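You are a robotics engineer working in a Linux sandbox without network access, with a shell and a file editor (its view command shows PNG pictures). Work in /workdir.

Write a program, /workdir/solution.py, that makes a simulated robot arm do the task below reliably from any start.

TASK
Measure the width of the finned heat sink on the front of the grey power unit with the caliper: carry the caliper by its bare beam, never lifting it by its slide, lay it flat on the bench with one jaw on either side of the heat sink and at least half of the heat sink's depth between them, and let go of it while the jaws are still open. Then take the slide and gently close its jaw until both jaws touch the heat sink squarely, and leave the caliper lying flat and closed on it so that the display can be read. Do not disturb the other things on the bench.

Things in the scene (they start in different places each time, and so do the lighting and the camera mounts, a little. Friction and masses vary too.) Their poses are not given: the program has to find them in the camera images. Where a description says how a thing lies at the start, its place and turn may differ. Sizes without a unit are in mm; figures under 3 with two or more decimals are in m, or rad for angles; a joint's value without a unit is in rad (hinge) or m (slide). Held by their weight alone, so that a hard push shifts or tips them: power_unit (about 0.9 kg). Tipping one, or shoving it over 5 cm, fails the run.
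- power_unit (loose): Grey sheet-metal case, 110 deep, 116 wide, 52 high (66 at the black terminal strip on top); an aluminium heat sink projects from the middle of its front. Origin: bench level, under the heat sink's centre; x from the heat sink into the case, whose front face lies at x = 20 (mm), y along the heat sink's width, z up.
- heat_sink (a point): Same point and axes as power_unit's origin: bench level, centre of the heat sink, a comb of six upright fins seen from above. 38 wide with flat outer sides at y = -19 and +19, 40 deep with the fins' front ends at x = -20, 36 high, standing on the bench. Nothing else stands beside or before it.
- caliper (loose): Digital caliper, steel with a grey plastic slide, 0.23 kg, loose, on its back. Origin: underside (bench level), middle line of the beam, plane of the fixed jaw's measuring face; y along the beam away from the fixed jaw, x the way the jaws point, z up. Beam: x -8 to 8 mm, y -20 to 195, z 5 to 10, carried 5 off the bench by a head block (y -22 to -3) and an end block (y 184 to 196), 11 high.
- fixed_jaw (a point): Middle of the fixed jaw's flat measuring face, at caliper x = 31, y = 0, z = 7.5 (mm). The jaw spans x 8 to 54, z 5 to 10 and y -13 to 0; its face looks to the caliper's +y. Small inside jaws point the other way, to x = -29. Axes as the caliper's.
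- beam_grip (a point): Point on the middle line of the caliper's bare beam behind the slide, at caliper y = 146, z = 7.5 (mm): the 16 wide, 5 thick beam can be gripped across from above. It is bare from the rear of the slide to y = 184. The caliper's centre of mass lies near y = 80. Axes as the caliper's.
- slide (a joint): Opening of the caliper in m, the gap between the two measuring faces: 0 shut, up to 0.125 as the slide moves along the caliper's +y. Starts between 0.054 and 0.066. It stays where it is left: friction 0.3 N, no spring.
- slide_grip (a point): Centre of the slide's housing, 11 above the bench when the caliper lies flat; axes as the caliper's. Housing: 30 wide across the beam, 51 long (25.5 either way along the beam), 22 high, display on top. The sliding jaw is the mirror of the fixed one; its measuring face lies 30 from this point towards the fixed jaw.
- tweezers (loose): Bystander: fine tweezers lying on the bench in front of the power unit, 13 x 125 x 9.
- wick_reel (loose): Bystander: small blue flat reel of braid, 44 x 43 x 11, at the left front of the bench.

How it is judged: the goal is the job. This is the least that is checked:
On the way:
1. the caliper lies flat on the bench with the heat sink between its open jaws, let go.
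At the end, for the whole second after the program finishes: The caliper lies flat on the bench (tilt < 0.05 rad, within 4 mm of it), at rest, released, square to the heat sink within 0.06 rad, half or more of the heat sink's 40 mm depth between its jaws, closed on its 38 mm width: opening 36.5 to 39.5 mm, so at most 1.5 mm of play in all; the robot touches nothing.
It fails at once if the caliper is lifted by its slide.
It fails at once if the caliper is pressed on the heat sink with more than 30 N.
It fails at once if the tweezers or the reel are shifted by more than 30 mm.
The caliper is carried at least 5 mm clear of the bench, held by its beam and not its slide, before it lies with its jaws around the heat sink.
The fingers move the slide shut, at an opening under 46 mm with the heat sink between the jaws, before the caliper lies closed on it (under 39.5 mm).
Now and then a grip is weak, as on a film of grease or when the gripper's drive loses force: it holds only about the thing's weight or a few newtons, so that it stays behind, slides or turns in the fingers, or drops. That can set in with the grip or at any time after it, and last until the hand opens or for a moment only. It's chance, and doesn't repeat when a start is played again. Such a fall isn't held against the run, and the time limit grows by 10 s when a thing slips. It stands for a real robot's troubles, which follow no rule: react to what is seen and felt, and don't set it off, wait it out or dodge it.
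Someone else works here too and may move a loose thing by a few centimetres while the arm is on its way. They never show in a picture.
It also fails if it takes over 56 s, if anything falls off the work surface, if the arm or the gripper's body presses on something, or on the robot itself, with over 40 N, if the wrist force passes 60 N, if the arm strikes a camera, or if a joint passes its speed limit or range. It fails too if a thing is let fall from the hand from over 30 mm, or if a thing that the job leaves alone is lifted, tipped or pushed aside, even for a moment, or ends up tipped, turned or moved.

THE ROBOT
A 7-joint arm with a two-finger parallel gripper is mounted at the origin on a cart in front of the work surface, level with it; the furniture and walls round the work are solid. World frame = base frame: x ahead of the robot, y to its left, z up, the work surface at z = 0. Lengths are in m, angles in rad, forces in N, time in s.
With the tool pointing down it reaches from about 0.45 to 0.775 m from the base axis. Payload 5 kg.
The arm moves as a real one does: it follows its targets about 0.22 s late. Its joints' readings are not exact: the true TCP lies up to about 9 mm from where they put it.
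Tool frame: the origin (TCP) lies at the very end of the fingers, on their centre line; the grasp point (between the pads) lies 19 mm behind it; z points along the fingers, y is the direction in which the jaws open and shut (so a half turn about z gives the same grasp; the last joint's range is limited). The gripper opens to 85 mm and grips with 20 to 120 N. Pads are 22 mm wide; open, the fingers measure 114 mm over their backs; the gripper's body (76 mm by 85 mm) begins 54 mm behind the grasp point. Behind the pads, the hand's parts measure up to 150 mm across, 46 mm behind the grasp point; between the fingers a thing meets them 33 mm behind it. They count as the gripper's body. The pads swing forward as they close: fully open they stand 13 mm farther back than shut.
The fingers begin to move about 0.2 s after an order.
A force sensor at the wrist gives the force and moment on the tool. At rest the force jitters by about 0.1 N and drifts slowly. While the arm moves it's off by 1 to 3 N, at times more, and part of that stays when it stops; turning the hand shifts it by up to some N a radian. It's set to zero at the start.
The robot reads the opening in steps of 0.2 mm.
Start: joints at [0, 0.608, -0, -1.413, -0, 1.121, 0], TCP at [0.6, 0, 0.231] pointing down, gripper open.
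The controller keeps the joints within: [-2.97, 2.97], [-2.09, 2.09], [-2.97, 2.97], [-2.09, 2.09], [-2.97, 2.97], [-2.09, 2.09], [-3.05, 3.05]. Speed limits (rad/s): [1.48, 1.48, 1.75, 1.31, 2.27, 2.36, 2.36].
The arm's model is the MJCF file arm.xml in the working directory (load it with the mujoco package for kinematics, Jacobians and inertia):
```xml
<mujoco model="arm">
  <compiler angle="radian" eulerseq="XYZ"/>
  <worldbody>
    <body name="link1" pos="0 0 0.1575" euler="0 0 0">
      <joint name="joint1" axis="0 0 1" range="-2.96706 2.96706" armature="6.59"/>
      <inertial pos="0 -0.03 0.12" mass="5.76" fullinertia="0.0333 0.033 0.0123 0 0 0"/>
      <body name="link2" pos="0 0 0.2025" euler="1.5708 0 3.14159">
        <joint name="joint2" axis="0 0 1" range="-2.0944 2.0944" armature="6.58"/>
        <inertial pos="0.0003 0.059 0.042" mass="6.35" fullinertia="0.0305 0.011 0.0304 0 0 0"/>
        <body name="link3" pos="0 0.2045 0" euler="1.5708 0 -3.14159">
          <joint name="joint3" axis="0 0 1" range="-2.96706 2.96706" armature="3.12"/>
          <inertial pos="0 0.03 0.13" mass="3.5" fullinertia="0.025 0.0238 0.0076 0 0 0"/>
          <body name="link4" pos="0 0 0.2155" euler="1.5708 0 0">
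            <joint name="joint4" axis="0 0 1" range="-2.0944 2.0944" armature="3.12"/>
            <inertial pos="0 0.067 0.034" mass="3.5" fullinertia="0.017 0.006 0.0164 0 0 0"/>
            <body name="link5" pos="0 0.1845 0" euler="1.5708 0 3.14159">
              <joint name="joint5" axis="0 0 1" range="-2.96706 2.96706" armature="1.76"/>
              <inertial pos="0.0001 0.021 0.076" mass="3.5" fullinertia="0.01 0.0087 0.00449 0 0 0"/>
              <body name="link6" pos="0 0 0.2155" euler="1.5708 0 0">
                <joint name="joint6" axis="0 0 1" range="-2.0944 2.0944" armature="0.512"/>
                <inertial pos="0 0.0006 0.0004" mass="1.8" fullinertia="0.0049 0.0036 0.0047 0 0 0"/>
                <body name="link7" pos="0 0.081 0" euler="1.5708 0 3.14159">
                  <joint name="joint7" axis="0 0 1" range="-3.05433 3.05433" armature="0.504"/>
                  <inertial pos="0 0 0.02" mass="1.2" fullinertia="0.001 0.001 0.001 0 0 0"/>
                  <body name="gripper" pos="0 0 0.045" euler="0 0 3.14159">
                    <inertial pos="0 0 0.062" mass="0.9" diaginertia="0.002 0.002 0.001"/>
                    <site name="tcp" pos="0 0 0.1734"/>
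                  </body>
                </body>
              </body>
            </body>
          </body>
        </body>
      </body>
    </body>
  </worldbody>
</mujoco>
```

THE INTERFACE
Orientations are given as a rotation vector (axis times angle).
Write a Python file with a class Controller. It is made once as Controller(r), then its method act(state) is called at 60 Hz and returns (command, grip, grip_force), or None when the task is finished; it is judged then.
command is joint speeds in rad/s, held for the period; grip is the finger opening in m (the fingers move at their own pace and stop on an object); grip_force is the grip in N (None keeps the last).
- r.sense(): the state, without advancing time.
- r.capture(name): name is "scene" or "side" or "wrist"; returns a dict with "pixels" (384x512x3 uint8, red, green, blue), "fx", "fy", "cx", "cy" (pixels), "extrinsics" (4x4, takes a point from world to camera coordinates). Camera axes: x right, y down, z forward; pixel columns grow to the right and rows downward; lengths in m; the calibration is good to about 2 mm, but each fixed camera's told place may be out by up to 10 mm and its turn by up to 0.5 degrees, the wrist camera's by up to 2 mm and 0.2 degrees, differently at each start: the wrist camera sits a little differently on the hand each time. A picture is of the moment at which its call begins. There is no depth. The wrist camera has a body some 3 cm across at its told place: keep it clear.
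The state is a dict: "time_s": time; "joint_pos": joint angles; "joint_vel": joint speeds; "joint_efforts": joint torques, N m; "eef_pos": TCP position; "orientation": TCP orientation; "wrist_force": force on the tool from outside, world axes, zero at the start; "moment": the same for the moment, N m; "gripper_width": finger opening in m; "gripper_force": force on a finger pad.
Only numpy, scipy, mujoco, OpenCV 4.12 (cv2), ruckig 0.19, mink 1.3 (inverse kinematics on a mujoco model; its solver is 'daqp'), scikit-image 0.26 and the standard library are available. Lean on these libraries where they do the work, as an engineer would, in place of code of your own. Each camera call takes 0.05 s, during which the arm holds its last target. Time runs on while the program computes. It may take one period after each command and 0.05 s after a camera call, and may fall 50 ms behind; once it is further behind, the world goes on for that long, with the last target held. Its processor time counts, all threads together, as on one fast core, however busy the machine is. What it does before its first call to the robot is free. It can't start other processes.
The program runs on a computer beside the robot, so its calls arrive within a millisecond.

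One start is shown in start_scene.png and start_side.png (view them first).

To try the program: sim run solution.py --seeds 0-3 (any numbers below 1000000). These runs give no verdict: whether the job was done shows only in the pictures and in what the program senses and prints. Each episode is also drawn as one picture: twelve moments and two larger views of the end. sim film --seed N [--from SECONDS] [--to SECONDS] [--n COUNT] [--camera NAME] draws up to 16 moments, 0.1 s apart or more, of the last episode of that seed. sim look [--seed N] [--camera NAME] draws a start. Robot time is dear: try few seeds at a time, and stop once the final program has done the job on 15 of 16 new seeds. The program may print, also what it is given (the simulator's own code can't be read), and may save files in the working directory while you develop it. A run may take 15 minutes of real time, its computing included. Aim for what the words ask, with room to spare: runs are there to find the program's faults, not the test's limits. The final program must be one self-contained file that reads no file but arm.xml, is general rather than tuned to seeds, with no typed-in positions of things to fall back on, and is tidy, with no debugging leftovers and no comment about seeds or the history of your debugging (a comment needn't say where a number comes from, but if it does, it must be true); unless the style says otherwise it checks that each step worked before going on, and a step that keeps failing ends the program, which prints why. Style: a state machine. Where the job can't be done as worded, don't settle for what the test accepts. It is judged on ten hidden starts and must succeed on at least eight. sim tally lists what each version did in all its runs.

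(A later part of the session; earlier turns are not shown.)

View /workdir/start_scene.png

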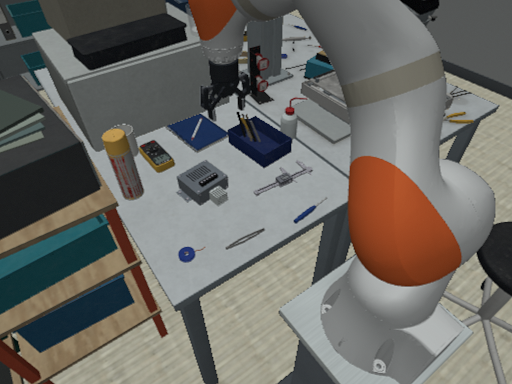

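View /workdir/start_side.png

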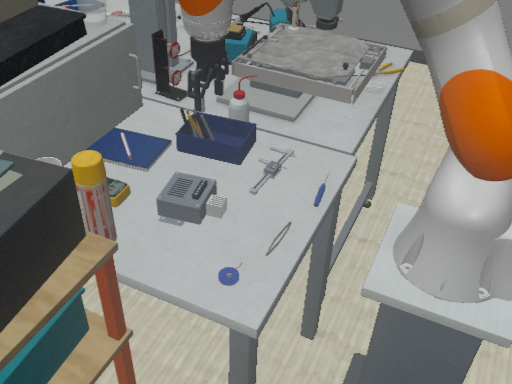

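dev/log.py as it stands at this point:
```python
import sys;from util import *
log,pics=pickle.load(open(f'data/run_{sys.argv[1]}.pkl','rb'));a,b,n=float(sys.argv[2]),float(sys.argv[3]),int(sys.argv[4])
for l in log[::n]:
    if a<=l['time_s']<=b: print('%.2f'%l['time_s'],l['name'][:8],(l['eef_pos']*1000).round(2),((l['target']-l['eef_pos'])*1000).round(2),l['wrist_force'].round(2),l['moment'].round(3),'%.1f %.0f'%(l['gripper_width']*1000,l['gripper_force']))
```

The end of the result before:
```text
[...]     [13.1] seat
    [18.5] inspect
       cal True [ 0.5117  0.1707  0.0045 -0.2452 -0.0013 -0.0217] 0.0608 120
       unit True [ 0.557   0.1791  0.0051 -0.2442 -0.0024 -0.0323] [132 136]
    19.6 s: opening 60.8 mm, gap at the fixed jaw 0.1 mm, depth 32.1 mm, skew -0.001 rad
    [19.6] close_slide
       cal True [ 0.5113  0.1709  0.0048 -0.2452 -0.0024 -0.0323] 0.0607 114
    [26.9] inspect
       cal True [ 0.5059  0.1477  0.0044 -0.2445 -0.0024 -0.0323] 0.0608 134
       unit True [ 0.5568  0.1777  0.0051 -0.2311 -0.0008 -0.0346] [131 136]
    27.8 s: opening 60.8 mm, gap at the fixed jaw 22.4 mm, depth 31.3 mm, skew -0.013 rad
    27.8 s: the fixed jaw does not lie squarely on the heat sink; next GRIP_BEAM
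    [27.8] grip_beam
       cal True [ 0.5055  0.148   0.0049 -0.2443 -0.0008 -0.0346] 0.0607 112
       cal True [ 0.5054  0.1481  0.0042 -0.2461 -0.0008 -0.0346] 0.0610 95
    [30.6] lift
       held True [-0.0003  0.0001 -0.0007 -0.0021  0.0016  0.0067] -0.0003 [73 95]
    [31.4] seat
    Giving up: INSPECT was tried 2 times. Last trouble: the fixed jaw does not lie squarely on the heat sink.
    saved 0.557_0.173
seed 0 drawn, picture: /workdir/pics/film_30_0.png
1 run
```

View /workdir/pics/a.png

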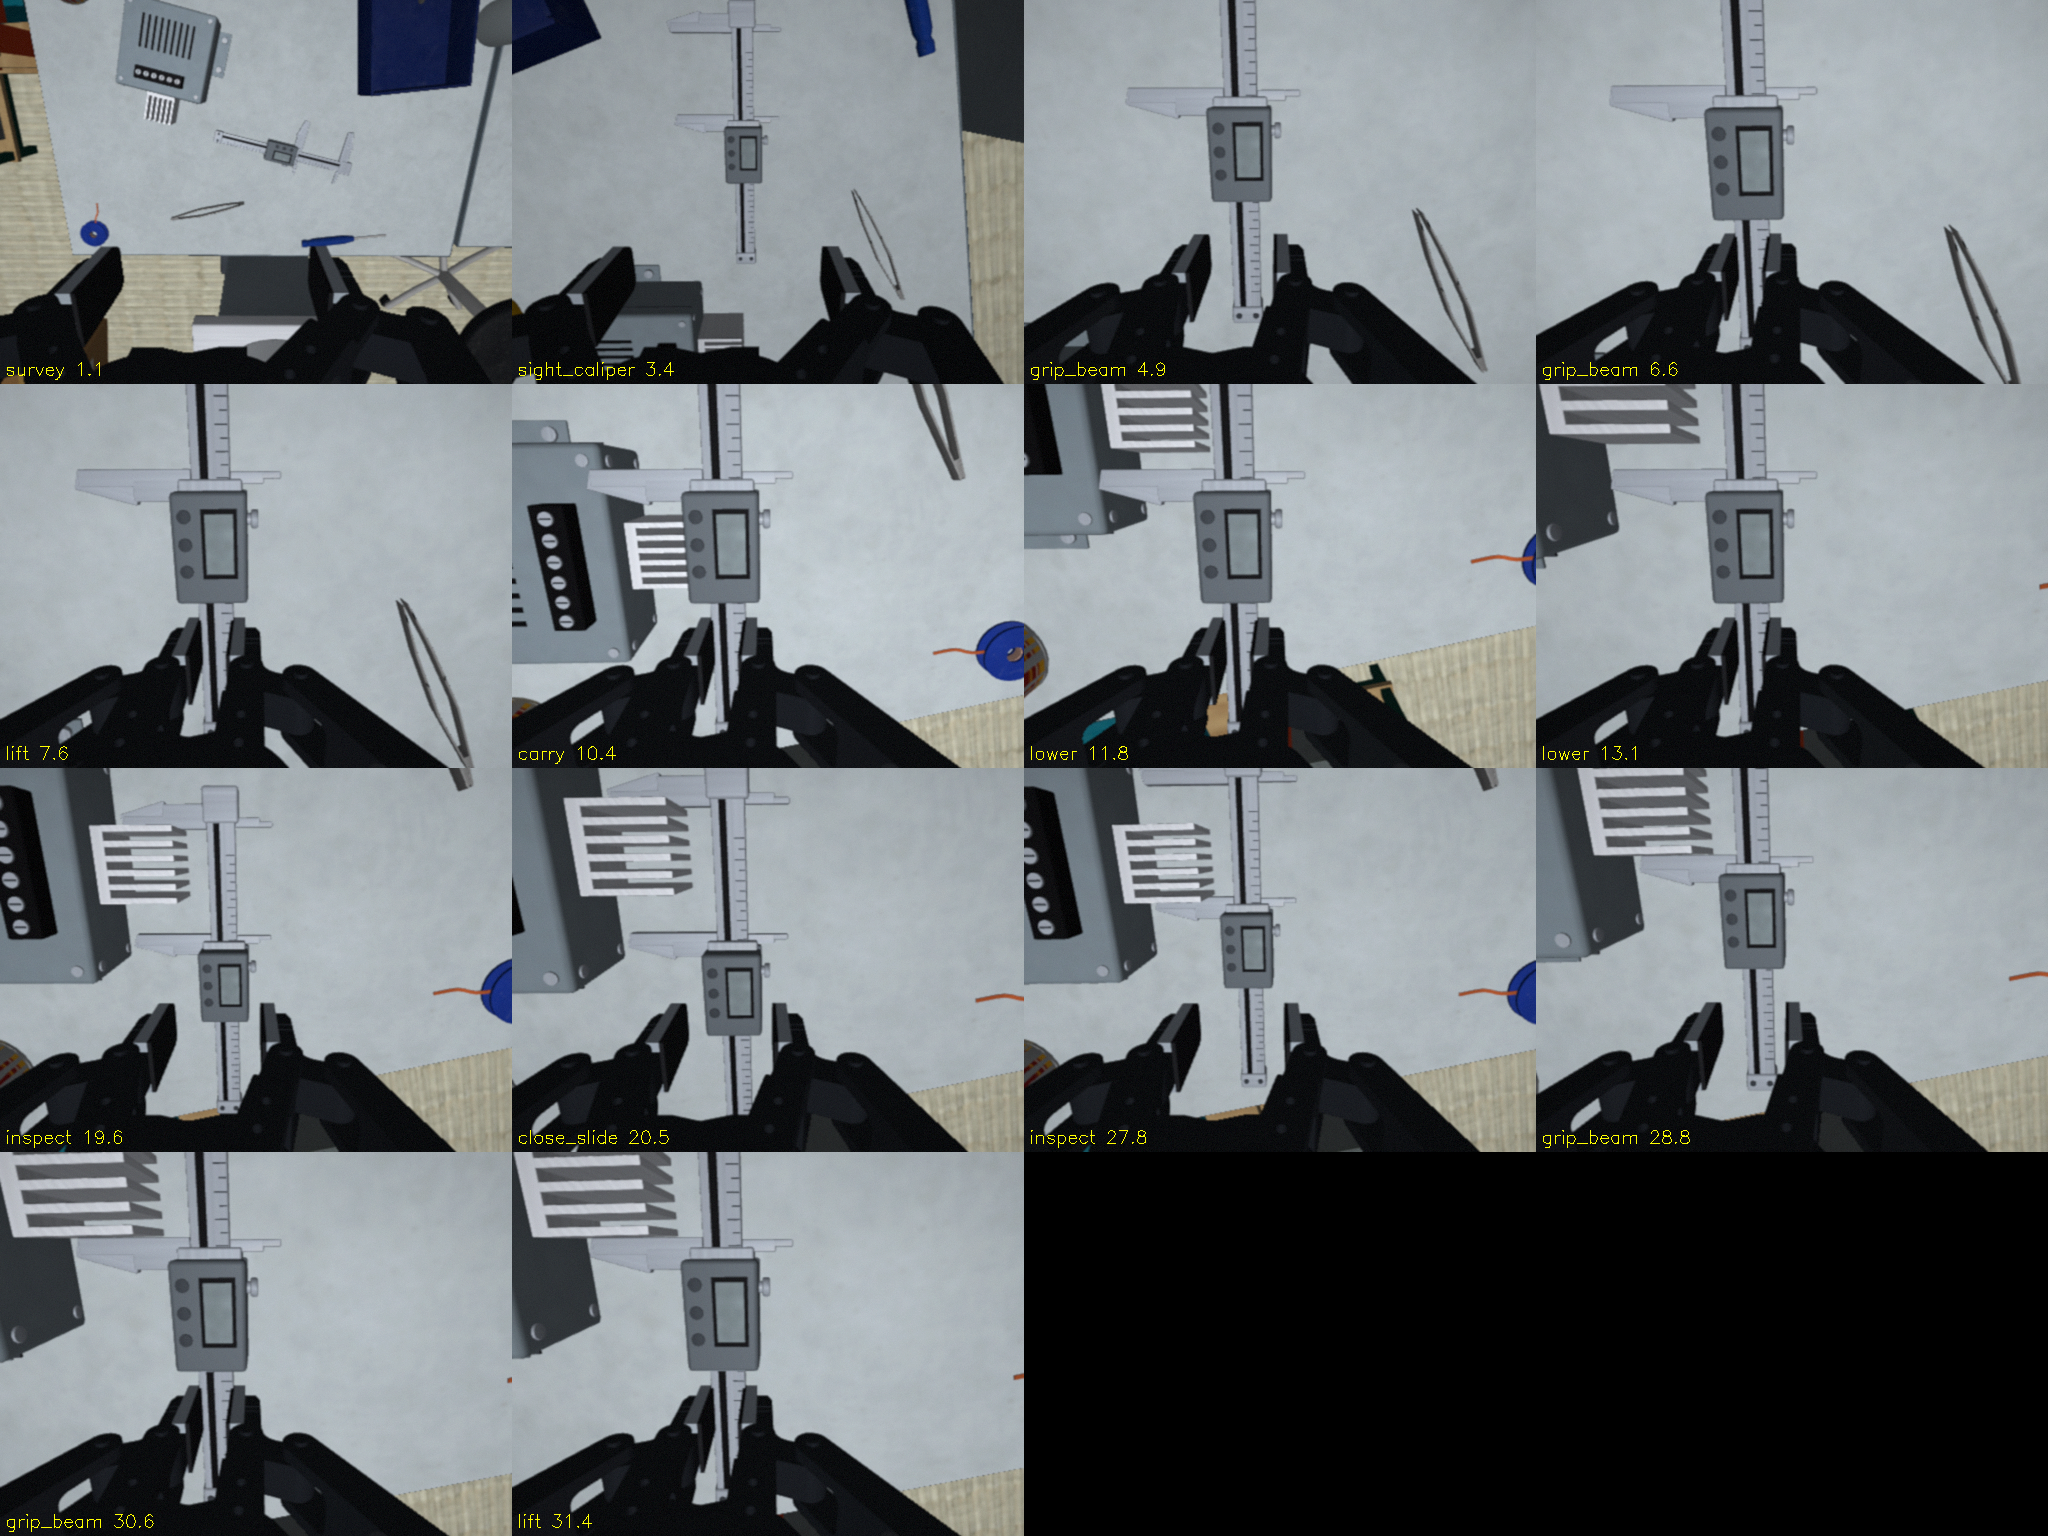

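```bash
cd /workdir; python dev/log.py 0.557_0.173 6.0 27.2 6
```

```text
6.03 grip_bea [499.82  47.88   7.43] [ 0.02  0.03 -0.66] [ 0.57 -0.74  0.14] [-0.027 -0.019 -0.002] 31.0 0
6.12 grip_bea [499.85  47.87   7.04] [ 0.    0.04 -0.27] [ 0.47 -0.78 -0.11] [-0.019 -0.014  0.002] 31.0 0
6.22 grip_bea [499.83  47.9    6.88] [ 0.01  0.01 -0.11] [ 0.42 -0.97 -0.15] [-0.024 -0.016  0.002] 31.0 0
6.33 grip_bea [499.83  47.9    6.81] [ 0.02  0.01 -0.04] [ 0.49 -1.03  0.07] [-0.025 -0.021 -0.002] 31.0 0
6.42 grip_bea [499.84  47.89   6.78] [ 0.01  0.02 -0.01] [ 0.48 -0.89 -0.22] [-0.022 -0.02  -0.006] 20.1 0
6.53 grip_bea [499.88  47.89   6.95] [-0.03  0.02 -0.18] [-1.82 -1.29 10.8 ] [-0.099  0.508  0.063] 13.7 59
6.62 lift [499.88  47.9    6.96] [-0.04  0.   -0.19] [-1.89 -1.27 11.18] [-0.095  0.506  0.059] 13.7 59
6.78 lift [499.89  47.89   6.97] [-0.04  0.01  0.65] [-1.75 -1.36 11.01] [-0.094  0.511  0.061] 13.7 59
6.88 lift [499.85  47.9    7.1 ] [-0.    0.01  4.4 ] [ 1.1  -1.02 -1.39] [-0.028 -0.077  0.012] 13.7 59
6.97 lift [499.75  47.88   8.4 ] [0.1  0.03 8.34] [ 0.55 -0.96 -1.98] [ 0.034 -0.04  -0.007] 13.7 59
7.08 lift [499.75  47.9   11.6 ] [0.09 0.01 8.59] [ 0.43 -0.91 -1.78] [ 0.058 -0.038 -0.   ] 13.7 59
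7.17 lift [499.81  47.9   15.51] [0.04 0.   5.26] [ 0.19 -0.52 -1.49] [ 0.076 -0.046 -0.006] 13.7 59
7.28 lift [499.84  47.89  18.32] [0.01 0.02 2.45] [ 0.5  -1.05 -2.09] [ 0.074 -0.041  0.   ] 13.7 59
7.38 lift [499.83  47.9   19.72] [0.01 0.01 1.05] [ 0.81 -0.93 -1.93] [ 0.075 -0.03  -0.006] 13.7 59
7.47 lift [499.8   47.88  20.3 ] [0.05 0.03 0.47] [ 0.54 -0.89 -2.09] [ 0.072 -0.04   0.002] 13.7 59
7.58 lift [499.79  47.9   20.55] [0.06 0.01 0.22] [ 0.68 -0.85 -2.12] [ 0.073 -0.046 -0.007] 13.7 59
7.72 lift [499.79  47.89  20.68] [0.06 0.02 0.29] [ 0.53 -0.93 -2.22] [ 0.076 -0.05   0.003] 13.7 59
7.83 lift [499.78  47.9   20.75] [0.07 0.   3.05] [ 0.68 -0.81 -2.37] [ 0.076 -0.047 -0.004] 13.7 59
7.92 lift [499.75  47.91  21.61] [0.11 0.   9.91] [ 0.48 -0.29 -2.16] [ 0.08  -0.047 -0.004] 13.7 59
8.03 lift [499.71  47.91  24.98] [ 0.15  0.   18.3 ] [ 0.43 -0.85 -3.58] [ 0.079 -0.039 -0.007] 13.7 59
8.12 lift [499.75  47.91  31.98] [ 0.13 -0.01 23.55] [-0.22 -0.84 -2.4 ] [ 0.082 -0.035 -0.001] 13.7 59
8.22 lift [499.85  47.91  41.86] [ 0.03 -0.01 22.6 ] [ 0.11 -0.41 -1.46] [ 0.073 -0.037 -0.008] 13.7 59
8.32 lift [499.96  47.94  52.19] [-0.08 -0.04 16.25] [ 0.64 -2.39 -1.  ] [ 0.061 -0.044  0.001] 13.7 59
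8.43 lift [500.01  47.95  60.35] [-0.13 -0.04  8.6 ] [ 0.39 -1.27 -0.83] [ 0.073 -0.039 -0.007] 13.7 59
8.53 lift [499.98  47.93  65.14] [-0.09 -0.03  3.82] [ 0.35 -0.35 -1.8 ] [ 0.062 -0.034 -0.012] 13.7 59
8.62 lift [499.91  47.93  67.35] [-0.03 -0.03  1.61] [ 0.54 -1.57 -2.14] [ 0.068 -0.04  -0.012] 13.7 59
8.72 lift [499.87  47.91  68.29] [ 0.01 -0.    0.67] [ 0.78 -0.91 -1.84] [ 0.079 -0.037  0.001] 13.7 59
8.82 carry [499.83  47.91  68.64] [0.12 0.38 0.32] [ 0.47 -0.86 -2.28] [ 0.075 -0.037 -0.007] 13.7 59
8.93 carry [499.83  48.02  68.8 ] [0.69 3.86 0.22] [ 0.32 -1.13 -1.82] [ 0.066 -0.037 -0.007] 13.7 59
9.03 carry [500.03  49.11  68.88] [ 1.86 11.31  0.28] [ 0.31 -1.83 -1.68] [ 0.017 -0.032 -0.002] 13.7 59
9.12 carry [500.66  53.    68.98] [ 3.4  20.96  0.41] [ 0.55 -2.07 -1.52] [ 0.01  -0.029 -0.001] 13.7 59
9.22 carry [502.01  60.93  69.12] [ 5.01 31.52  0.57] [-0.12 -2.24 -3.07] [-0.001 -0.018 -0.01 ] 13.7 59
9.32 carry [504.14  73.41  69.31] [ 6.35 40.67  0.73] [ 1.02 -1.91 -2.13] [ 0.001 -0.029 -0.007] 13.7 59
9.43 carry [507.03  90.24  69.6 ] [ 6.98 45.85  0.8 ] [ 0.74 -1.08 -0.29] [ 0.028 -0.033 -0.01 ] 13.7 59
9.53 carry [510.35 109.87  69.93] [ 7.19 48.22  0.83] [ 0.31 -0.78 -2.56] [ 0.054 -0.039 -0.002] 13.7 59
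9.62 carry [513.84 130.89  70.27] [ 7.1  48.4   0.83] [ 2.67 -1.29 -1.21] [ 0.071 -0.041  0.   ] 13.7 59
9.72 carry [517.31 152.31  70.6 ] [ 6.4  44.3   0.79] [-0.03 -0.71 -3.25] [ 0.086 -0.049 -0.005] 13.7 59
9.82 carry [520.5  172.58  70.94] [ 5.18 36.35  0.66] [ 1.47  0.02 -2.26] [ 0.117 -0.062 -0.004] 13.7 59
9.93 carry [523.12 189.79  71.21] [ 3.73 26.46  0.5 ] [ 0.35  0.67 -3.03] [ 0.137 -0.055 -0.004] 13.7 59
10.03 carry [525.01 202.9   71.41] [ 2.25 15.87  0.34] [ 0.52  1.63 -3.52] [ 0.159 -0.053 -0.009] 13.7 59
10.12 carry [526.18 211.37  71.55] [1.1  7.53 0.2 ] [ 0.89  0.48 -2.72] [ 0.145 -0.054 -0.004] 13.7 59
10.22 carry [526.77 215.71  71.63] [0.51 3.19 0.13] [-0.24  0.03 -1.84] [ 0.105 -0.053 -0.006] 13.7 59
10.32 carry [527.04 217.58  71.66] [0.24 1.32 0.09] [ 0.71 -0.82 -1.97] [ 0.098 -0.041 -0.005] 13.7 59
10.43 lower [527.15 218.34  71.67] [0.12 0.56 0.08] [ 0.67 -0.88 -1.89] [ 0.092 -0.042 -0.013] 13.7 59
10.64 lower [527.22 218.81  71.69] [ 0.28  1.15 -0.1 ] [ 0.44 -1.13 -2.13] [ 0.077 -0.047 -0.005] 13.7 59
10.74 lower [527.28 219.09  71.66] [ 1.28  6.08 -0.87] [ 0.57 -1.6  -1.8 ] [ 0.056 -0.038 -0.002] 13.7 59
10.84 lower [527.7  220.98  71.36] [ 2.96 14.4  -2.15] [ 0.22 -2.21 -2.46] [ 0.029 -0.041  0.002] 13.7 59
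10.94 lower [528.83 226.15  70.57] [ 4.85 23.95 -3.63] [ 0.74 -2.59 -2.22] [ 0.009 -0.033 -0.005] 13.7 59
11.04 lower [530.83 235.42  69.13] [ 6.17 30.79 -4.69] [ 0.98 -2.5  -1.47] [ 0.021 -0.031 -0.009] 13.7 59
11.14 lower [533.57 248.25  67.17] [ 6.21 31.5  -4.81] [-0.78 -1.31 -1.67] [ 0.058 -0.027 -0.002] 13.7 59
11.24 lower [536.47 262.3   65.  ] [ 5.1  26.13 -3.99] [ 0.44  0.18 -2.04] [ 0.11  -0.035 -0.01 ] 13.7 59
11.34 lower [538.93 274.75  63.07] [ 3.4  17.41 -2.63] [ 0.35 -0.16 -2.41] [ 0.143 -0.028 -0.003] 13.7 59
11.44 lower [540.66 283.72  61.67] [ 1.76  8.87 -1.3 ] [ 0.66 -0.89 -3.5 ] [ 0.146 -0.021 -0.006] 13.7 59
11.54 lower [541.58 288.72  60.89] [ 0.84  3.87 -0.52] [ 0.64 -0.9  -2.77] [ 0.128 -0.025 -0.005] 13.7 59
11.64 lower [542.02 290.97  60.52] [ 0.39  1.61 -0.15] [ 0.45 -1.04 -1.32] [ 0.099 -0.015  0.001] 13.7 59
11.74 lower [542.22 291.93  60.4 ] [ 0.19  0.66 -0.03] [ 0.74 -1.34 -1.96] [ 0.088 -0.017 -0.004] 13.7 59
11.89 lower [542.33 292.39  60.31] [ 0.09  0.19 -0.25] [ 0.83 -1.2  -2.19] [ 0.081 -0.013 -0.01 ] 13.7 59
11.99 lower [542.36 292.5   60.22] [ 0.07  0.11 -3.03] [ 0.71 -0.92 -1.84] [ 0.081 -0.014 -0.009] 13.7 59
12.09 lower [542.41 292.56  59.33] [ 0.07  0.1  -8.29] [ 0.94 -0.86 -1.58] [ 0.082 -0.023 -0.005] 13.7 59
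12.19 lower [542.47 292.62  56.37] [  0.04   0.09 -12.33] [ 0.49 -1.35 -1.46] [ 0.078 -0.012 -0.005] 13.7 59
12.29 lower [542.49 292.66  51.32] [  0.07   0.11 -14.28] [ 0.51 -0.68 -2.05] [ 0.084 -0.025 -0.   ] 13.7 59
12.39 lower [542.52 292.7   45.16] [  0.07   0.13 -15.12] [-0.16 -0.38 -2.43] [ 0.073 -0.013 -0.003] 13.7 59
12.49 lower [542.54 292.76  38.49] [  0.09   0.12 -15.45] [-0.03  0.2  -1.95] [ 0.09  -0.016 -0.004] 13.7 59
12.59 lower [542.58 292.82  31.63] [  0.09   0.11 -15.13] [ 0.25 -0.36 -1.96] [ 0.087 -0.014 -0.005] 13.7 59
12.69 lower [542.58 292.87  24.8 ] [  0.11   0.09 -11.95] [ 0.1  -1.34 -2.23] [ 0.08  -0.011 -0.007] 13.7 59
12.79 lower [542.59 292.89  18.92] [ 0.11  0.07 -6.68] [-0.04 -0.51 -2.55] [ 0.093 -0.015 -0.003] 13.7 59
12.89 lower [542.58 292.89  15.21] [ 0.11  0.07 -2.97] [ 0.18 -1.15 -2.52] [ 0.087 -0.015 -0.004] 13.7 59
12.99 lower [542.6  292.9   13.43] [ 0.1   0.07 -1.19] [ 0.55 -1.36 -2.04] [ 0.084 -0.012  0.001] 13.7 59
13.09 lower [542.61 292.93  12.68] [ 0.09  0.03 -0.44] [ 0.68 -0.8  -2.04] [ 0.083 -0.008 -0.001] 13.7 59
13.24 seat [542.62 292.94  12.3 ] [ 0.09  0.09 -0.06] [ 0.54 -0.93 -1.91] [ 0.092 -0.01  -0.003] 13.7 59
13.34 seat [542.65 292.95  12.24] [0.27 0.92 0.01] [ 0.49 -0.96 -1.93] [ 0.086 -0.006 -0.002] 13.7 59
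13.44 seat [542.69 293.19  12.2 ] [0.68 2.53 0.06] [ 0.22 -0.82 -1.82] [ 0.079 -0.012 -0.004] 13.7 59
13.54 seat [542.94 294.07  12.19] [0.93 3.64 0.08] [ 0.26 -0.7  -2.07] [ 0.084 -0.016 -0.004] 13.7 59
13.64 seat [543.3  295.55  12.19] [1.05 4.16 0.08] [ 0.2  -1.13 -2.29] [ 0.075 -0.012 -0.007] 13.7 59
13.74 seat [543.72 297.34  12.19] [1.01 3.94 0.09] [ 0.26 -0.9  -1.89] [ 0.083 -0.022  0.001] 13.7 59
13.84 seat [544.16 299.11  12.2 ] [0.68 2.58 0.09] [ 0.21 -1.09 -1.9 ] [ 0.092 -0.022 -0.005] 13.7 59
13.94 seat [544.48 300.45  12.2 ] [0.36 1.25 0.08] [ 0.08 -0.81 -2.02] [ 0.098 -0.009 -0.008] 13.7 59
14.04 seat [544.64 301.17  12.2 ] [0.2  0.53 0.08] [ 0.39 -0.58 -1.95] [ 0.087 -0.014 -0.002] 13.7 59
14.14 seat [544.74 301.47  12.21] [0.1  0.23 0.07] [ 0.49 -0.75 -2.18] [ 0.09  -0.013 -0.002] 13.7 59
14.24 seat [544.77 301.59  12.21] [0.07 0.11 0.07] [ 0.46 -0.85 -1.95] [ 0.085 -0.01  -0.01 ] 13.7 59
14.34 seat [544.78 301.63  12.21] [0.07 0.09 0.07] [ 0.35 -0.93 -2.  ] [ 0.09  -0.012 -0.004] 13.7 59
14.44 seat [544.78 301.66  12.21] [0.12 0.28 0.07] [ 0.47 -0.89 -2.14] [ 0.076 -0.012 -0.01 ] 13.7 59
14.54 seat [544.8  301.73  12.2 ] [0.16 0.45 0.08] [ 0.42 -1.04 -1.98] [ 0.084 -0.018 -0.01 ] 13.7 59
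14.64 seat [544.84 301.91  12.21] [0.18 0.52 0.08] [ 0.38 -1.11 -2.16] [ 0.076 -0.008 -0.007] 13.7 59
14.74 seat [544.9  302.13  12.22] [0.18 0.56 0.07] [ 0.38 -1.03 -2.17] [ 0.083 -0.005 -0.011] 13.7 59
14.84 seat [544.95 302.35  12.21] [0.19 0.58 0.07] [ 0.34 -1.   -2.16] [ 0.081 -0.011 -0.008] 13.7 59
14.94 seat [544.99 302.6   12.2 ] [0.22 0.58 0.08] [ 0.34 -1.2  -2.04] [ 0.08  -0.005 -0.003] 13.7 59
15.04 seat [545.06 302.86  12.2 ] [0.2  0.58 0.09] [ 0.26 -0.99 -2.12] [ 0.087 -0.007 -0.011] 13.7 59
15.14 seat [545.13 303.09  12.22] [0.2  0.59 0.07] [ 0.18 -0.85 -2.02] [ 0.085 -0.01  -0.004] 13.7 59
15.24 seat [545.2  303.34  12.23] [0.19 0.59 0.06] [ 0.62 -0.86 -2.04] [ 0.067 -0.009 -0.006] 13.7 59
15.34 seat [545.25 303.6   12.21] [0.2  0.58 0.08] [ 0.28 -1.06 -2.1 ] [ 0.084 -0.009 -0.006] 13.7 59
15.44 seat [545.31 303.82  12.21] [0.2  0.61 0.08] [ 0.45 -1.06 -1.94] [ 0.077 -0.006 -0.003] 13.7 59
15.54 seat [545.36 304.08  12.21] [0.21 0.6  0.09] [ 0.35 -1.16 -1.98] [ 0.078 -0.01  -0.009] 13.7 59
15.64 seat [545.44 304.33  12.22] [0.19 0.6  0.07] [ 0.68 -1.23 -2.01] [ 0.074 -0.017 -0.015] 13.7 59
15.74 seat [545.47 304.51  12.19] [ 0.   -0.05  0.01] [ 0.71 -2.21 -1.99] [-0.175 -0.001 -0.022] 13.7 59
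15.84 seat [545.5  304.58  12.19] [-0.03 -0.12  0.02] [ 0.56 -1.53 -2.2 ] [-0.057 -0.01  -0.02 ] 13.7 59
15.94 seat [545.5  304.51  12.17] [-0.03 -0.05  0.03] [ 0.53 -0.82 -2.1 ] [ 0.083 -0.009 -0.004] 13.7 59
16.04 seat [545.41 304.47  12.13] [ 0.06 -0.01  0.08] [ 0.56 -1.08 -2.03] [ 0.092 -0.013 -0.009] 13.7 59
16.14 seat [545.41 304.45  12.13] [ 0.06  0.01 -0.11] [ 0.62 -0.88 -2.04] [ 0.085 -0.014 -0.013] 13.7 59
16.24 seat [545.42 304.43  12.08] [ 0.06  0.03 -0.46] [ 0.5  -1.03 -1.93] [ 0.084 -0.009 -0.006] 13.7 59
16.34 seat [545.43 304.43  11.89] [ 0.06  0.02 -0.67] [ 0.6  -1.07 -2.08] [ 0.083 -0.011 -0.003] 13.7 59
16.44 seat [545.41 304.41  11.58] [ 0.09  0.04 -0.76] [ 0.17 -1.19 -2.06] [ 0.085 -0.019 -0.003] 13.7 59
16.54 seat [545.43 304.43  11.21] [ 0.08  0.03 -0.79] [ 0.4  -0.94 -2.09] [ 0.087 -0.008 -0.01 ] 13.7 59
16.64 seat [545.43 304.42  10.84] [ 0.09  0.03 -0.82] [ 0.5  -0.79 -1.91] [ 0.093 -0.015 -0.002] 13.7 59
16.74 seat [545.46 304.42  10.45] [ 0.07  0.03 -0.83] [ 0.5  -0.86 -1.96] [ 0.086 -0.005 -0.002] 13.7 59
16.84 seat [545.45 304.44  10.04] [ 0.08  0.02 -0.82] [ 0.77 -0.85 -1.97] [ 0.079 -0.01   0.004] 13.7 59
16.94 seat [545.47 304.42   9.65] [ 0.07  0.03 -0.83] [ 0.49 -1.09 -1.86] [ 0.056 -0.015 -0.005] 13.7 59
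17.04 seat [545.47 304.43   9.26] [ 0.08  0.03 -0.83] [ 0.46 -1.19 -1.34] [ 0.045 -0.01  -0.01 ] 13.7 59
17.14 seat [545.5  304.42   8.87] [ 0.06  0.04 -0.85] [ 0.7  -0.59 -1.26] [ 0.033 -0.003 -0.005] 13.7 59
17.24 seat [545.52 304.44   8.51] [ 0.02  0.01 -0.41] [ 0.21 -1.44  2.91] [-0.085  0.133 -0.005] 13.7 59
17.34 seat [545.59 304.46   8.38] [-0.07 -0.02  0.12] [-0.96 -1.93  7.59] [-0.176  0.424 -0.014] 13.7 60
17.44 seat [545.54 304.45   8.45] [-0.02 -0.02  0.06] [-0.61 -1.59  4.2 ] [-0.092  0.304 -0.009] 13.7 59
17.54 seat [545.53 304.46   8.5 ] [-0.01 -0.02  0.01] [-0.18 -1.21  2.76] [-0.031  0.22  -0.002] 13.7 59
17.64 seat [545.52 304.46   8.52] [-0.01 -0.02 -0.01] [ 0.03 -1.05  1.81] [ 0.013  0.167 -0.006] 13.7 59
17.74 seat [545.5  304.48   8.53] [ 0.02 -0.04 -0.02] [-0.09 -0.97  1.52] [0.032 0.143 0.002] 13.7 59
17.84 seat [545.5  304.44   8.5 ] [ 0.02 -0.    0.01] [ 0.45 -0.96  0.02] [-0.016  0.008 -0.012] 22.0 0
17.94 seat [545.5  304.43   8.5 ] [0.02 0.01 0.21] [ 0.43 -1.09 -0.02] [-0.021  0.008 -0.008] 31.0 0
18.04 seat [545.5  304.43   8.54] [0.02 0.01 3.01] [ 0.43 -1.01 -0.07] [-0.032  0.004 -0.007] 31.0 0
18.14 seat [545.47 304.41   9.37] [0.04 0.03 9.49] [-0.12 -1.11 -0.42] [-0.012  0.005 -0.001] 31.0 0
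18.24 seat [545.43 304.39  12.64] [ 0.09  0.05 15.18] [-0.33 -1.75 -1.26] [-0.027  0.011 -0.011] 31.0 0
18.34 seat [545.48 304.4   18.71] [ 0.04  0.04 15.75] [ 0.3  -0.95  0.48] [-0.025  0.012 -0.01 ] 31.0 0
18.44 seat [545.56 304.44  25.82] [-0.04 -0.   10.76] [-0.33 -0.3   0.58] [-0.019  0.001 -0.011] 31.0 0
18.54 inspect [545.61 304.5   31.4 ] [-0.12 -0.15  5.31] [ 0.   -0.89  1.14] [-0.022 -0.001 -0.009] 31.0 0
18.64 inspect [545.59 304.44  34.41] [-0.68 -2.24  3.61] [ 0.18 -0.4   0.16] [-0.006  0.003 -0.002] 31.0 0
18.74 inspect [545.35 303.85  36.11] [-2.32 -8.53  6.13] [ 0.51 -0.63  0.39] [ 0.006  0.004 -0.007] 34.6 0
18.84 inspect [544.51 301.03  38.38] [ -4.52 -16.88  10.69] [ 0.19  0.8  -0.67] [ 0.024 -0.007 -0.003] 41.0 0
18.94 inspect [542.81 294.62  42.51] [ -6.12 -22.58  13.97] [ 1.03  0.4  -0.32] [ 0.015  0.002 -0.009] 41.0 0
19.04 inspect [540.38 285.19  48.39] [ -6.18 -22.29  13.68] [-0.34 -1.12  0.07] [-0.015  0.011 -0.006] 41.0 0
19.14 inspect [537.72 275.04  54.66] [ -4.67 -16.36   9.99] [-0.18 -2.06  0.68] [-0.043  0.014 -0.007] 41.0 0
19.24 inspect [535.52 266.84  59.71] [-2.63 -8.76  5.32] [-0.84 -1.47  0.7 ] [-0.057  0.027 -0.   ] 41.0 0
19.34 inspect [534.14 261.95  62.69] [-1.25 -3.87  2.33] [ 0.23 -1.77 -0.76] [-0.057  0.027 -0.001] 41.0 0
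19.44 inspect [533.48 259.71  64.09] [-0.59 -1.63  0.93] [ 0.27 -0.85 -0.04] [-0.035  0.011 -0.003] 41.0 0
19.54 inspect [533.1  258.72  64.63] [-0.21 -0.64  0.4 ] [ 0.52 -1.09  0.28] [-0.024  0.002 -0.008] 41.0 0
19.69 close_sl [532.93 258.23  64.93] [-0.   -0.04 -0.29] [ 0.63 -0.85  0.06] [-0.018 -0.002 -0.013] 41.0 0
19.79 close_sl [532.92 258.17  64.9 ] [ 0.42  0.99 -3.85] [ 0.44 -0.73  0.32] [-0.015  0.004  0.002] 41.0 0
19.89 close_sl [533.07 258.48  63.8 ] [  1.2    2.85 -10.76] [-0.02 -1.33  0.59] [-0.026  0.007 -0.005] 41.0 0
19.99 close_sl [533.57 259.5   60.01] [  1.77   4.35 -16.28] [ 0.88 -1.26  0.82] [-0.024  0.014 -0.011] 41.0 0
20.09 close_sl [534.33 261.27  53.43] [  1.77   4.38 -16.35] [ 1.15 -1.59 -0.17] [-0.028  0.007 -0.013] 41.0 0
20.19 close_sl [535.11 263.26  46.  ] [  1.23   2.95 -11.  ] [ 0.5  -0.92  0.36] [-0.019  0.006 -0.008] 41.0 0
20.29 close_sl [535.7  264.78  40.29] [ 0.65  1.45 -5.36] [ 0.55 -0.68 -0.17] [-0.015  0.004  0.001] 41.0 0
20.39 close_sl [536.02 265.59  37.21] [ 0.32  0.64 -2.28] [ 0.6  -0.7  -0.05] [-0.019 -0.001 -0.006] 41.0 0
20.54 close_sl [536.26 266.05  35.52] [ 0.09  0.19 -0.61] [ 0.62 -0.94  0.21] [-0.017  0.    -0.013] 41.0 0
20.64 close_sl [536.3  266.15  35.16] [ 0.05  0.1  -1.5 ] [ 0.73 -1.18  0.03] [-0.018 -0.004 -0.012] 41.0 0
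20.74 close_sl [536.36 266.21  34.69] [ 0.    0.09 -5.75] [ 0.23 -0.96 -0.13] [-0.019  0.    -0.007] 41.0 0
20.84 close_sl [536.41 266.24  32.78] [ -0.03   0.13 -10.68] [ 0.54 -0.95  0.79] [-0.03   0.003 -0.005] 41.0 0
20.94 close_sl [536.44 266.33  28.68] [ -0.06   0.12 -12.84] [-0.13 -1.79  0.3 ] [-0.016  0.002 -0.007] 41.0 0
21.04 close_sl [536.41 266.37  23.13] [ -0.02   0.11 -10.34] [-0.18 -1.02 -0.  ] [-0.023  0.015 -0.01 ] 41.0 0
21.14 close_sl [536.36 266.4   18.06] [ 0.03  0.08 -5.63] [ 0.51 -0.25 -0.16] [-0.013  0.012 -0.003] 41.0 0
21.24 close_sl [536.33 266.41  14.92] [ 0.06  0.07 -2.49] [ 1.01 -0.98 -0.05] [-0.017  0.023 -0.003] 41.0 0
21.34 close_sl [536.36 266.45  13.47] [ 0.03  0.03 -1.04] [ 0.52 -0.93  0.09] [-0.013  0.019 -0.001] 41.0 0
21.44 close_sl [536.36 266.46  12.85] [ 0.03  0.02 -0.42] [ 0.39 -0.74  0.24] [-0.02   0.021  0.002] 41.0 0
21.54 close_sl [536.37 266.46  12.59] [ 0.02  0.02 -0.16] [ 0.39 -0.75  0.09] [-0.009  0.021 -0.006] 41.0 0
21.64 close_sl [536.38 266.47  12.5 ] [ 0.01  0.01 -0.07] [ 0.54 -0.68 -0.08] [-0.015  0.018  0.001] 41.0 0
21.74 close_sl [536.38 266.48  12.45] [ 0.01 -0.   -0.02] [ 0.51 -0.84 -0.09] [-0.008  0.009 -0.005] 32.7 0
21.84 close_sl [536.44 266.51  12.55] [-0.05 -0.03 -0.12] [ 0.36 -0.95  4.64] [-0.03   0.142 -0.006] 29.4 21
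21.94 close_sl [536.46 266.52  12.56] [-0.07 -0.04 -0.13] [ 0.17 -0.96  4.59] [-0.036  0.162 -0.01 ] 29.4 21
22.04 close_sl [536.47 266.51  12.56] [-0.13 -0.23 -0.13] [ 0.18 -1.    4.52] [-0.041  0.165 -0.013] 29.4 21
22.14 close_sl [536.48 266.46  12.57] [-0.45 -1.44 -0.14] [ 0.56 -0.12  4.21] [ 0.132  0.111 -0.008] 29.4 21
22.24 close_sl [536.4  266.17  12.57] [-0.87 -3.11 -0.16] [0.73 0.69 3.54] [ 0.274 -0.01  -0.001] 29.4 21
22.34 close_sl [536.11 265.06  12.56] [-1.07 -3.99 -0.16] [0.98 0.84 3.37] [ 0.274  0.008 -0.016] 29.4 21
22.44 close_sl [535.72 263.46  12.56] [-1.18 -4.4  -0.17] [0.67 0.81 3.33] [ 0.277  0.008 -0.006] 29.4 21
22.54 close_sl [535.26 261.6   12.54] [-1.23 -4.54 -0.16] [0.76 0.58 3.22] [ 0.267  0.004 -0.004] 29.4 21
22.64 close_sl [534.78 259.66  12.52] [-1.25 -4.6  -0.15] [0.25 0.21 3.42] [ 0.255  0.009 -0.009] 29.4 21
22.74 close_sl [534.28 257.7   12.51] [-1.25 -4.63 -0.16] [0.64 0.39 3.79] [ 0.258  0.008 -0.008] 29.4 21
22.84 close_sl [533.8  255.71  12.5 ] [-1.26 -4.64 -0.16] [1.31 0.75 3.01] [ 0.254  0.011 -0.009] 29.4 21
22.94 close_sl [533.28 253.7   12.47] [-1.25 -4.63 -0.14] [0.41 0.89 3.48] [ 0.247  0.012 -0.003] 29.4 21
23.04 close_sl [532.78 251.71  12.47] [-1.16 -4.3  -0.15] [0.52 0.14 3.37] [ 0.245  0.016 -0.022] 29.4 21
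23.14 close_sl [532.32 249.8   12.48] [-0.83 -2.91 -0.16] [0.58 0.53 3.25] [ 0.243  0.01  -0.013] 29.4 21
23.24 close_sl [531.93 248.34  12.43] [-0.45 -1.46 -0.11] [0.42 0.18 3.22] [ 0.238  0.03  -0.012] 29.4 21
23.34 close_sl [531.75 247.57  12.44] [-0.26 -0.69 -0.12] [0.92 0.35 3.03] [ 0.233  0.011 -0.007] 29.4 21
23.44 close_sl [531.64 247.25  12.44] [-0.16 -0.37 -0.12] [0.69 0.56 2.96] [ 0.237  0.005 -0.006] 29.4 21
23.54 close_sl [531.64 247.09  12.44] [-0.15 -0.21 -0.12] [0.81 0.52 3.12] [ 0.241  0.011 -0.012] 29.4 21
23.64 close_sl [531.62 247.06  12.44] [-0.14 -0.19 -0.12] [0.78 0.35 3.03] [ 0.249  0.015 -0.012] 29.4 21
23.74 close_sl [531.59 247.03  12.43] [-0.14 -0.32 -0.11] [0.85 0.39 3.02] [ 0.245  0.012 -0.012] 29.4 21
23.84 close_sl [531.58 246.99  12.44] [-0.19 -0.48 -0.12] [0.89 0.36 3.16] [ 0.237  0.008 -0.015] 29.4 21
23.94 close_sl [531.56 246.85  12.43] [-0.21 -0.54 -0.12] [1.12 0.38 3.11] [ 0.25   0.005 -0.012] 29.4 21
24.04 close_sl [531.5  246.67  12.42] [-0.2  -0.56 -0.11] [0.64 0.48 2.86] [ 0.246  0.012 -0.014] 29.4 21
24.14 close_sl [531.46 246.5   12.44] [-0.22 -0.59 -0.13] [0.8  0.34 3.01] [ 0.244  0.015 -0.014] 29.4 21
24.24 close_sl [531.42 246.3   12.43] [-0.22 -0.59 -0.12] [1.12 0.26 3.06] [ 0.236  0.01  -0.007] 29.4 21
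24.34 close_sl [531.36 246.08  12.42] [-0.22 -0.57 -0.11] [0.82 0.07 3.17] [ 0.236  0.004 -0.017] 29.4 21
24.44 close_sl [531.33 245.89  12.43] [-0.24 -0.58 -0.12] [0.71 0.15 3.17] [ 0.24   0.007 -0.013] 29.4 21
24.54 close_sl [531.27 245.7   12.43] [-0.22 -0.59 -0.12] [0.79 0.28 3.15] [ 0.243  0.012 -0.021] 29.4 21
24.64 close_sl [531.24 245.5   12.43] [-0.25 -0.59 -0.12] [0.79 0.49 3.04] [ 0.24   0.007 -0.024] 29.4 21
24.74 close_sl [531.18 245.29  12.43] [-0.23 -0.58 -0.13] [0.51 0.17 3.08] [ 0.247  0.021 -0.01 ] 29.4 21
24.84 close_sl [531.1  245.1   12.41] [-0.21 -0.59 -0.11] [1.01 0.49 3.08] [ 0.241  0.014 -0.01 ] 29.4 21
24.94 close_sl [531.06 244.89  12.41] [-0.22 -0.58 -0.11] [0.76 0.48 2.84] [ 0.24   0.007 -0.018] 29.4 21
25.04 close_sl [531.02 244.68  12.42] [-0.23 -0.58 -0.12] [0.77 0.59 2.88] [0.334 0.011 0.01 ] 29.4 21
25.14 close_sl [530.97 244.6   12.41] [-0.22 -0.69 -0.11] [0.84 1.5  2.5 ] [ 0.513 -0.018  0.051] 29.4 21
25.24 close_sl [530.94 244.41  12.44] [-0.25 -0.7  -0.14] [0.89 1.46 2.5 ] [0.523 0.006 0.061] 29.4 21
25.34 close_sl [530.86 244.22  12.41] [-0.22 -0.71 -0.11] [0.54 1.77 2.49] [0.523 0.011 0.063] 29.4 21
25.44 close_sl [530.81 244.01  12.43] [-0.22 -0.71 -0.13] [0.76 1.79 2.34] [0.521 0.009 0.058] 29.4 21
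25.54 close_sl [530.76 243.82  12.42] [-0.22 -0.71 -0.12] [0.85 1.69 2.54] [0.525 0.005 0.061] 29.4 21
25.64 close_sl [530.69 243.61  12.41] [-0.18 -0.62 -0.11] [0.7  1.84 2.35] [0.518 0.017 0.059] 29.4 21
25.74 close_sl [530.67 243.43  12.42] [-0.16 -0.44 -0.12] [0.81 1.82 2.77] [0.529 0.008 0.062] 29.4 21
25.84 close_sl [530.64 243.34  12.41] [-0.13 -0.34 -0.12] [0.69 1.7  2.7 ] [0.53  0.008 0.064] 29.4 21
25.94 close_sl [530.63 243.29  12.42] [-0.12 -0.29 -0.12] [0.8  1.68 2.56] [0.519 0.006 0.061] 29.4 21
26.04 close_sl [530.63 243.27  12.42] [-0.11 -0.27 -0.13] [0.74 1.63 2.7 ] [0.515 0.006 0.062] 29.4 21
26.14 close_sl [530.62 243.26  12.42] [-0.11 -0.26 -0.12] [0.79 1.72 2.53] [0.517 0.015 0.056] 29.4 21
26.24 close_sl [530.53 243.1   12.34] [-0.01 -0.1  -0.04] [ 0.16 -1.04  0.32] [-0.028  0.018 -0.006] 35.3 0
26.34 close_sl [530.49 242.99  12.28] [0.02 0.   0.4 ] [ 0.49 -0.97 -0.03] [-0.021  0.023 -0.008] 41.0 0
26.44 close_sl [530.48 242.96  12.39] [0.04 0.04 3.88] [ 0.54 -1.01 -0.1 ] [-0.018  0.022 -0.011] 41.0 0
26.54 close_sl [530.44 242.97  13.5 ] [ 0.08  0.02 10.28] [ 0.72 -0.59 -0.74] [-0.01   0.017 -0.004] 41.0 0
26.64 close_sl [530.44 242.95  17.18] [ 0.08  0.05 14.49] [ 0.25 -0.17 -0.4 ] [-0.02   0.017  0.001] 41.0 0
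26.74 close_sl [530.49 242.97  23.18] [ 0.02  0.02 12.95] [-0.1  -1.41 -0.19] [-0.013  0.014 -0.004] 41.0 0
26.84 close_sl [530.57 243.    29.32] [-0.06 -0.    7.53] [-1.15 -0.96  0.46] [-0.013  0.008 -0.003] 41.0 0
26.94 inspect [530.59 243.04  33.43] [-0.05  0.16  3.8 ] [ 0.33 -0.67  0.65] [-0.018  0.016 -0.   ] 41.0 0
27.04 inspect [530.56 243.06  35.51] [0.24 2.04 5.31] [ 0.3  -1.18  0.4 ] [-0.024  0.02   0.003] 41.0 0
27.14 inspect [530.59 243.62  37.48] [ 0.77  5.65 11.23] [ 0.77 -1.57 -0.72] [-0.038  0.025 -0.001] 41.0 0
```

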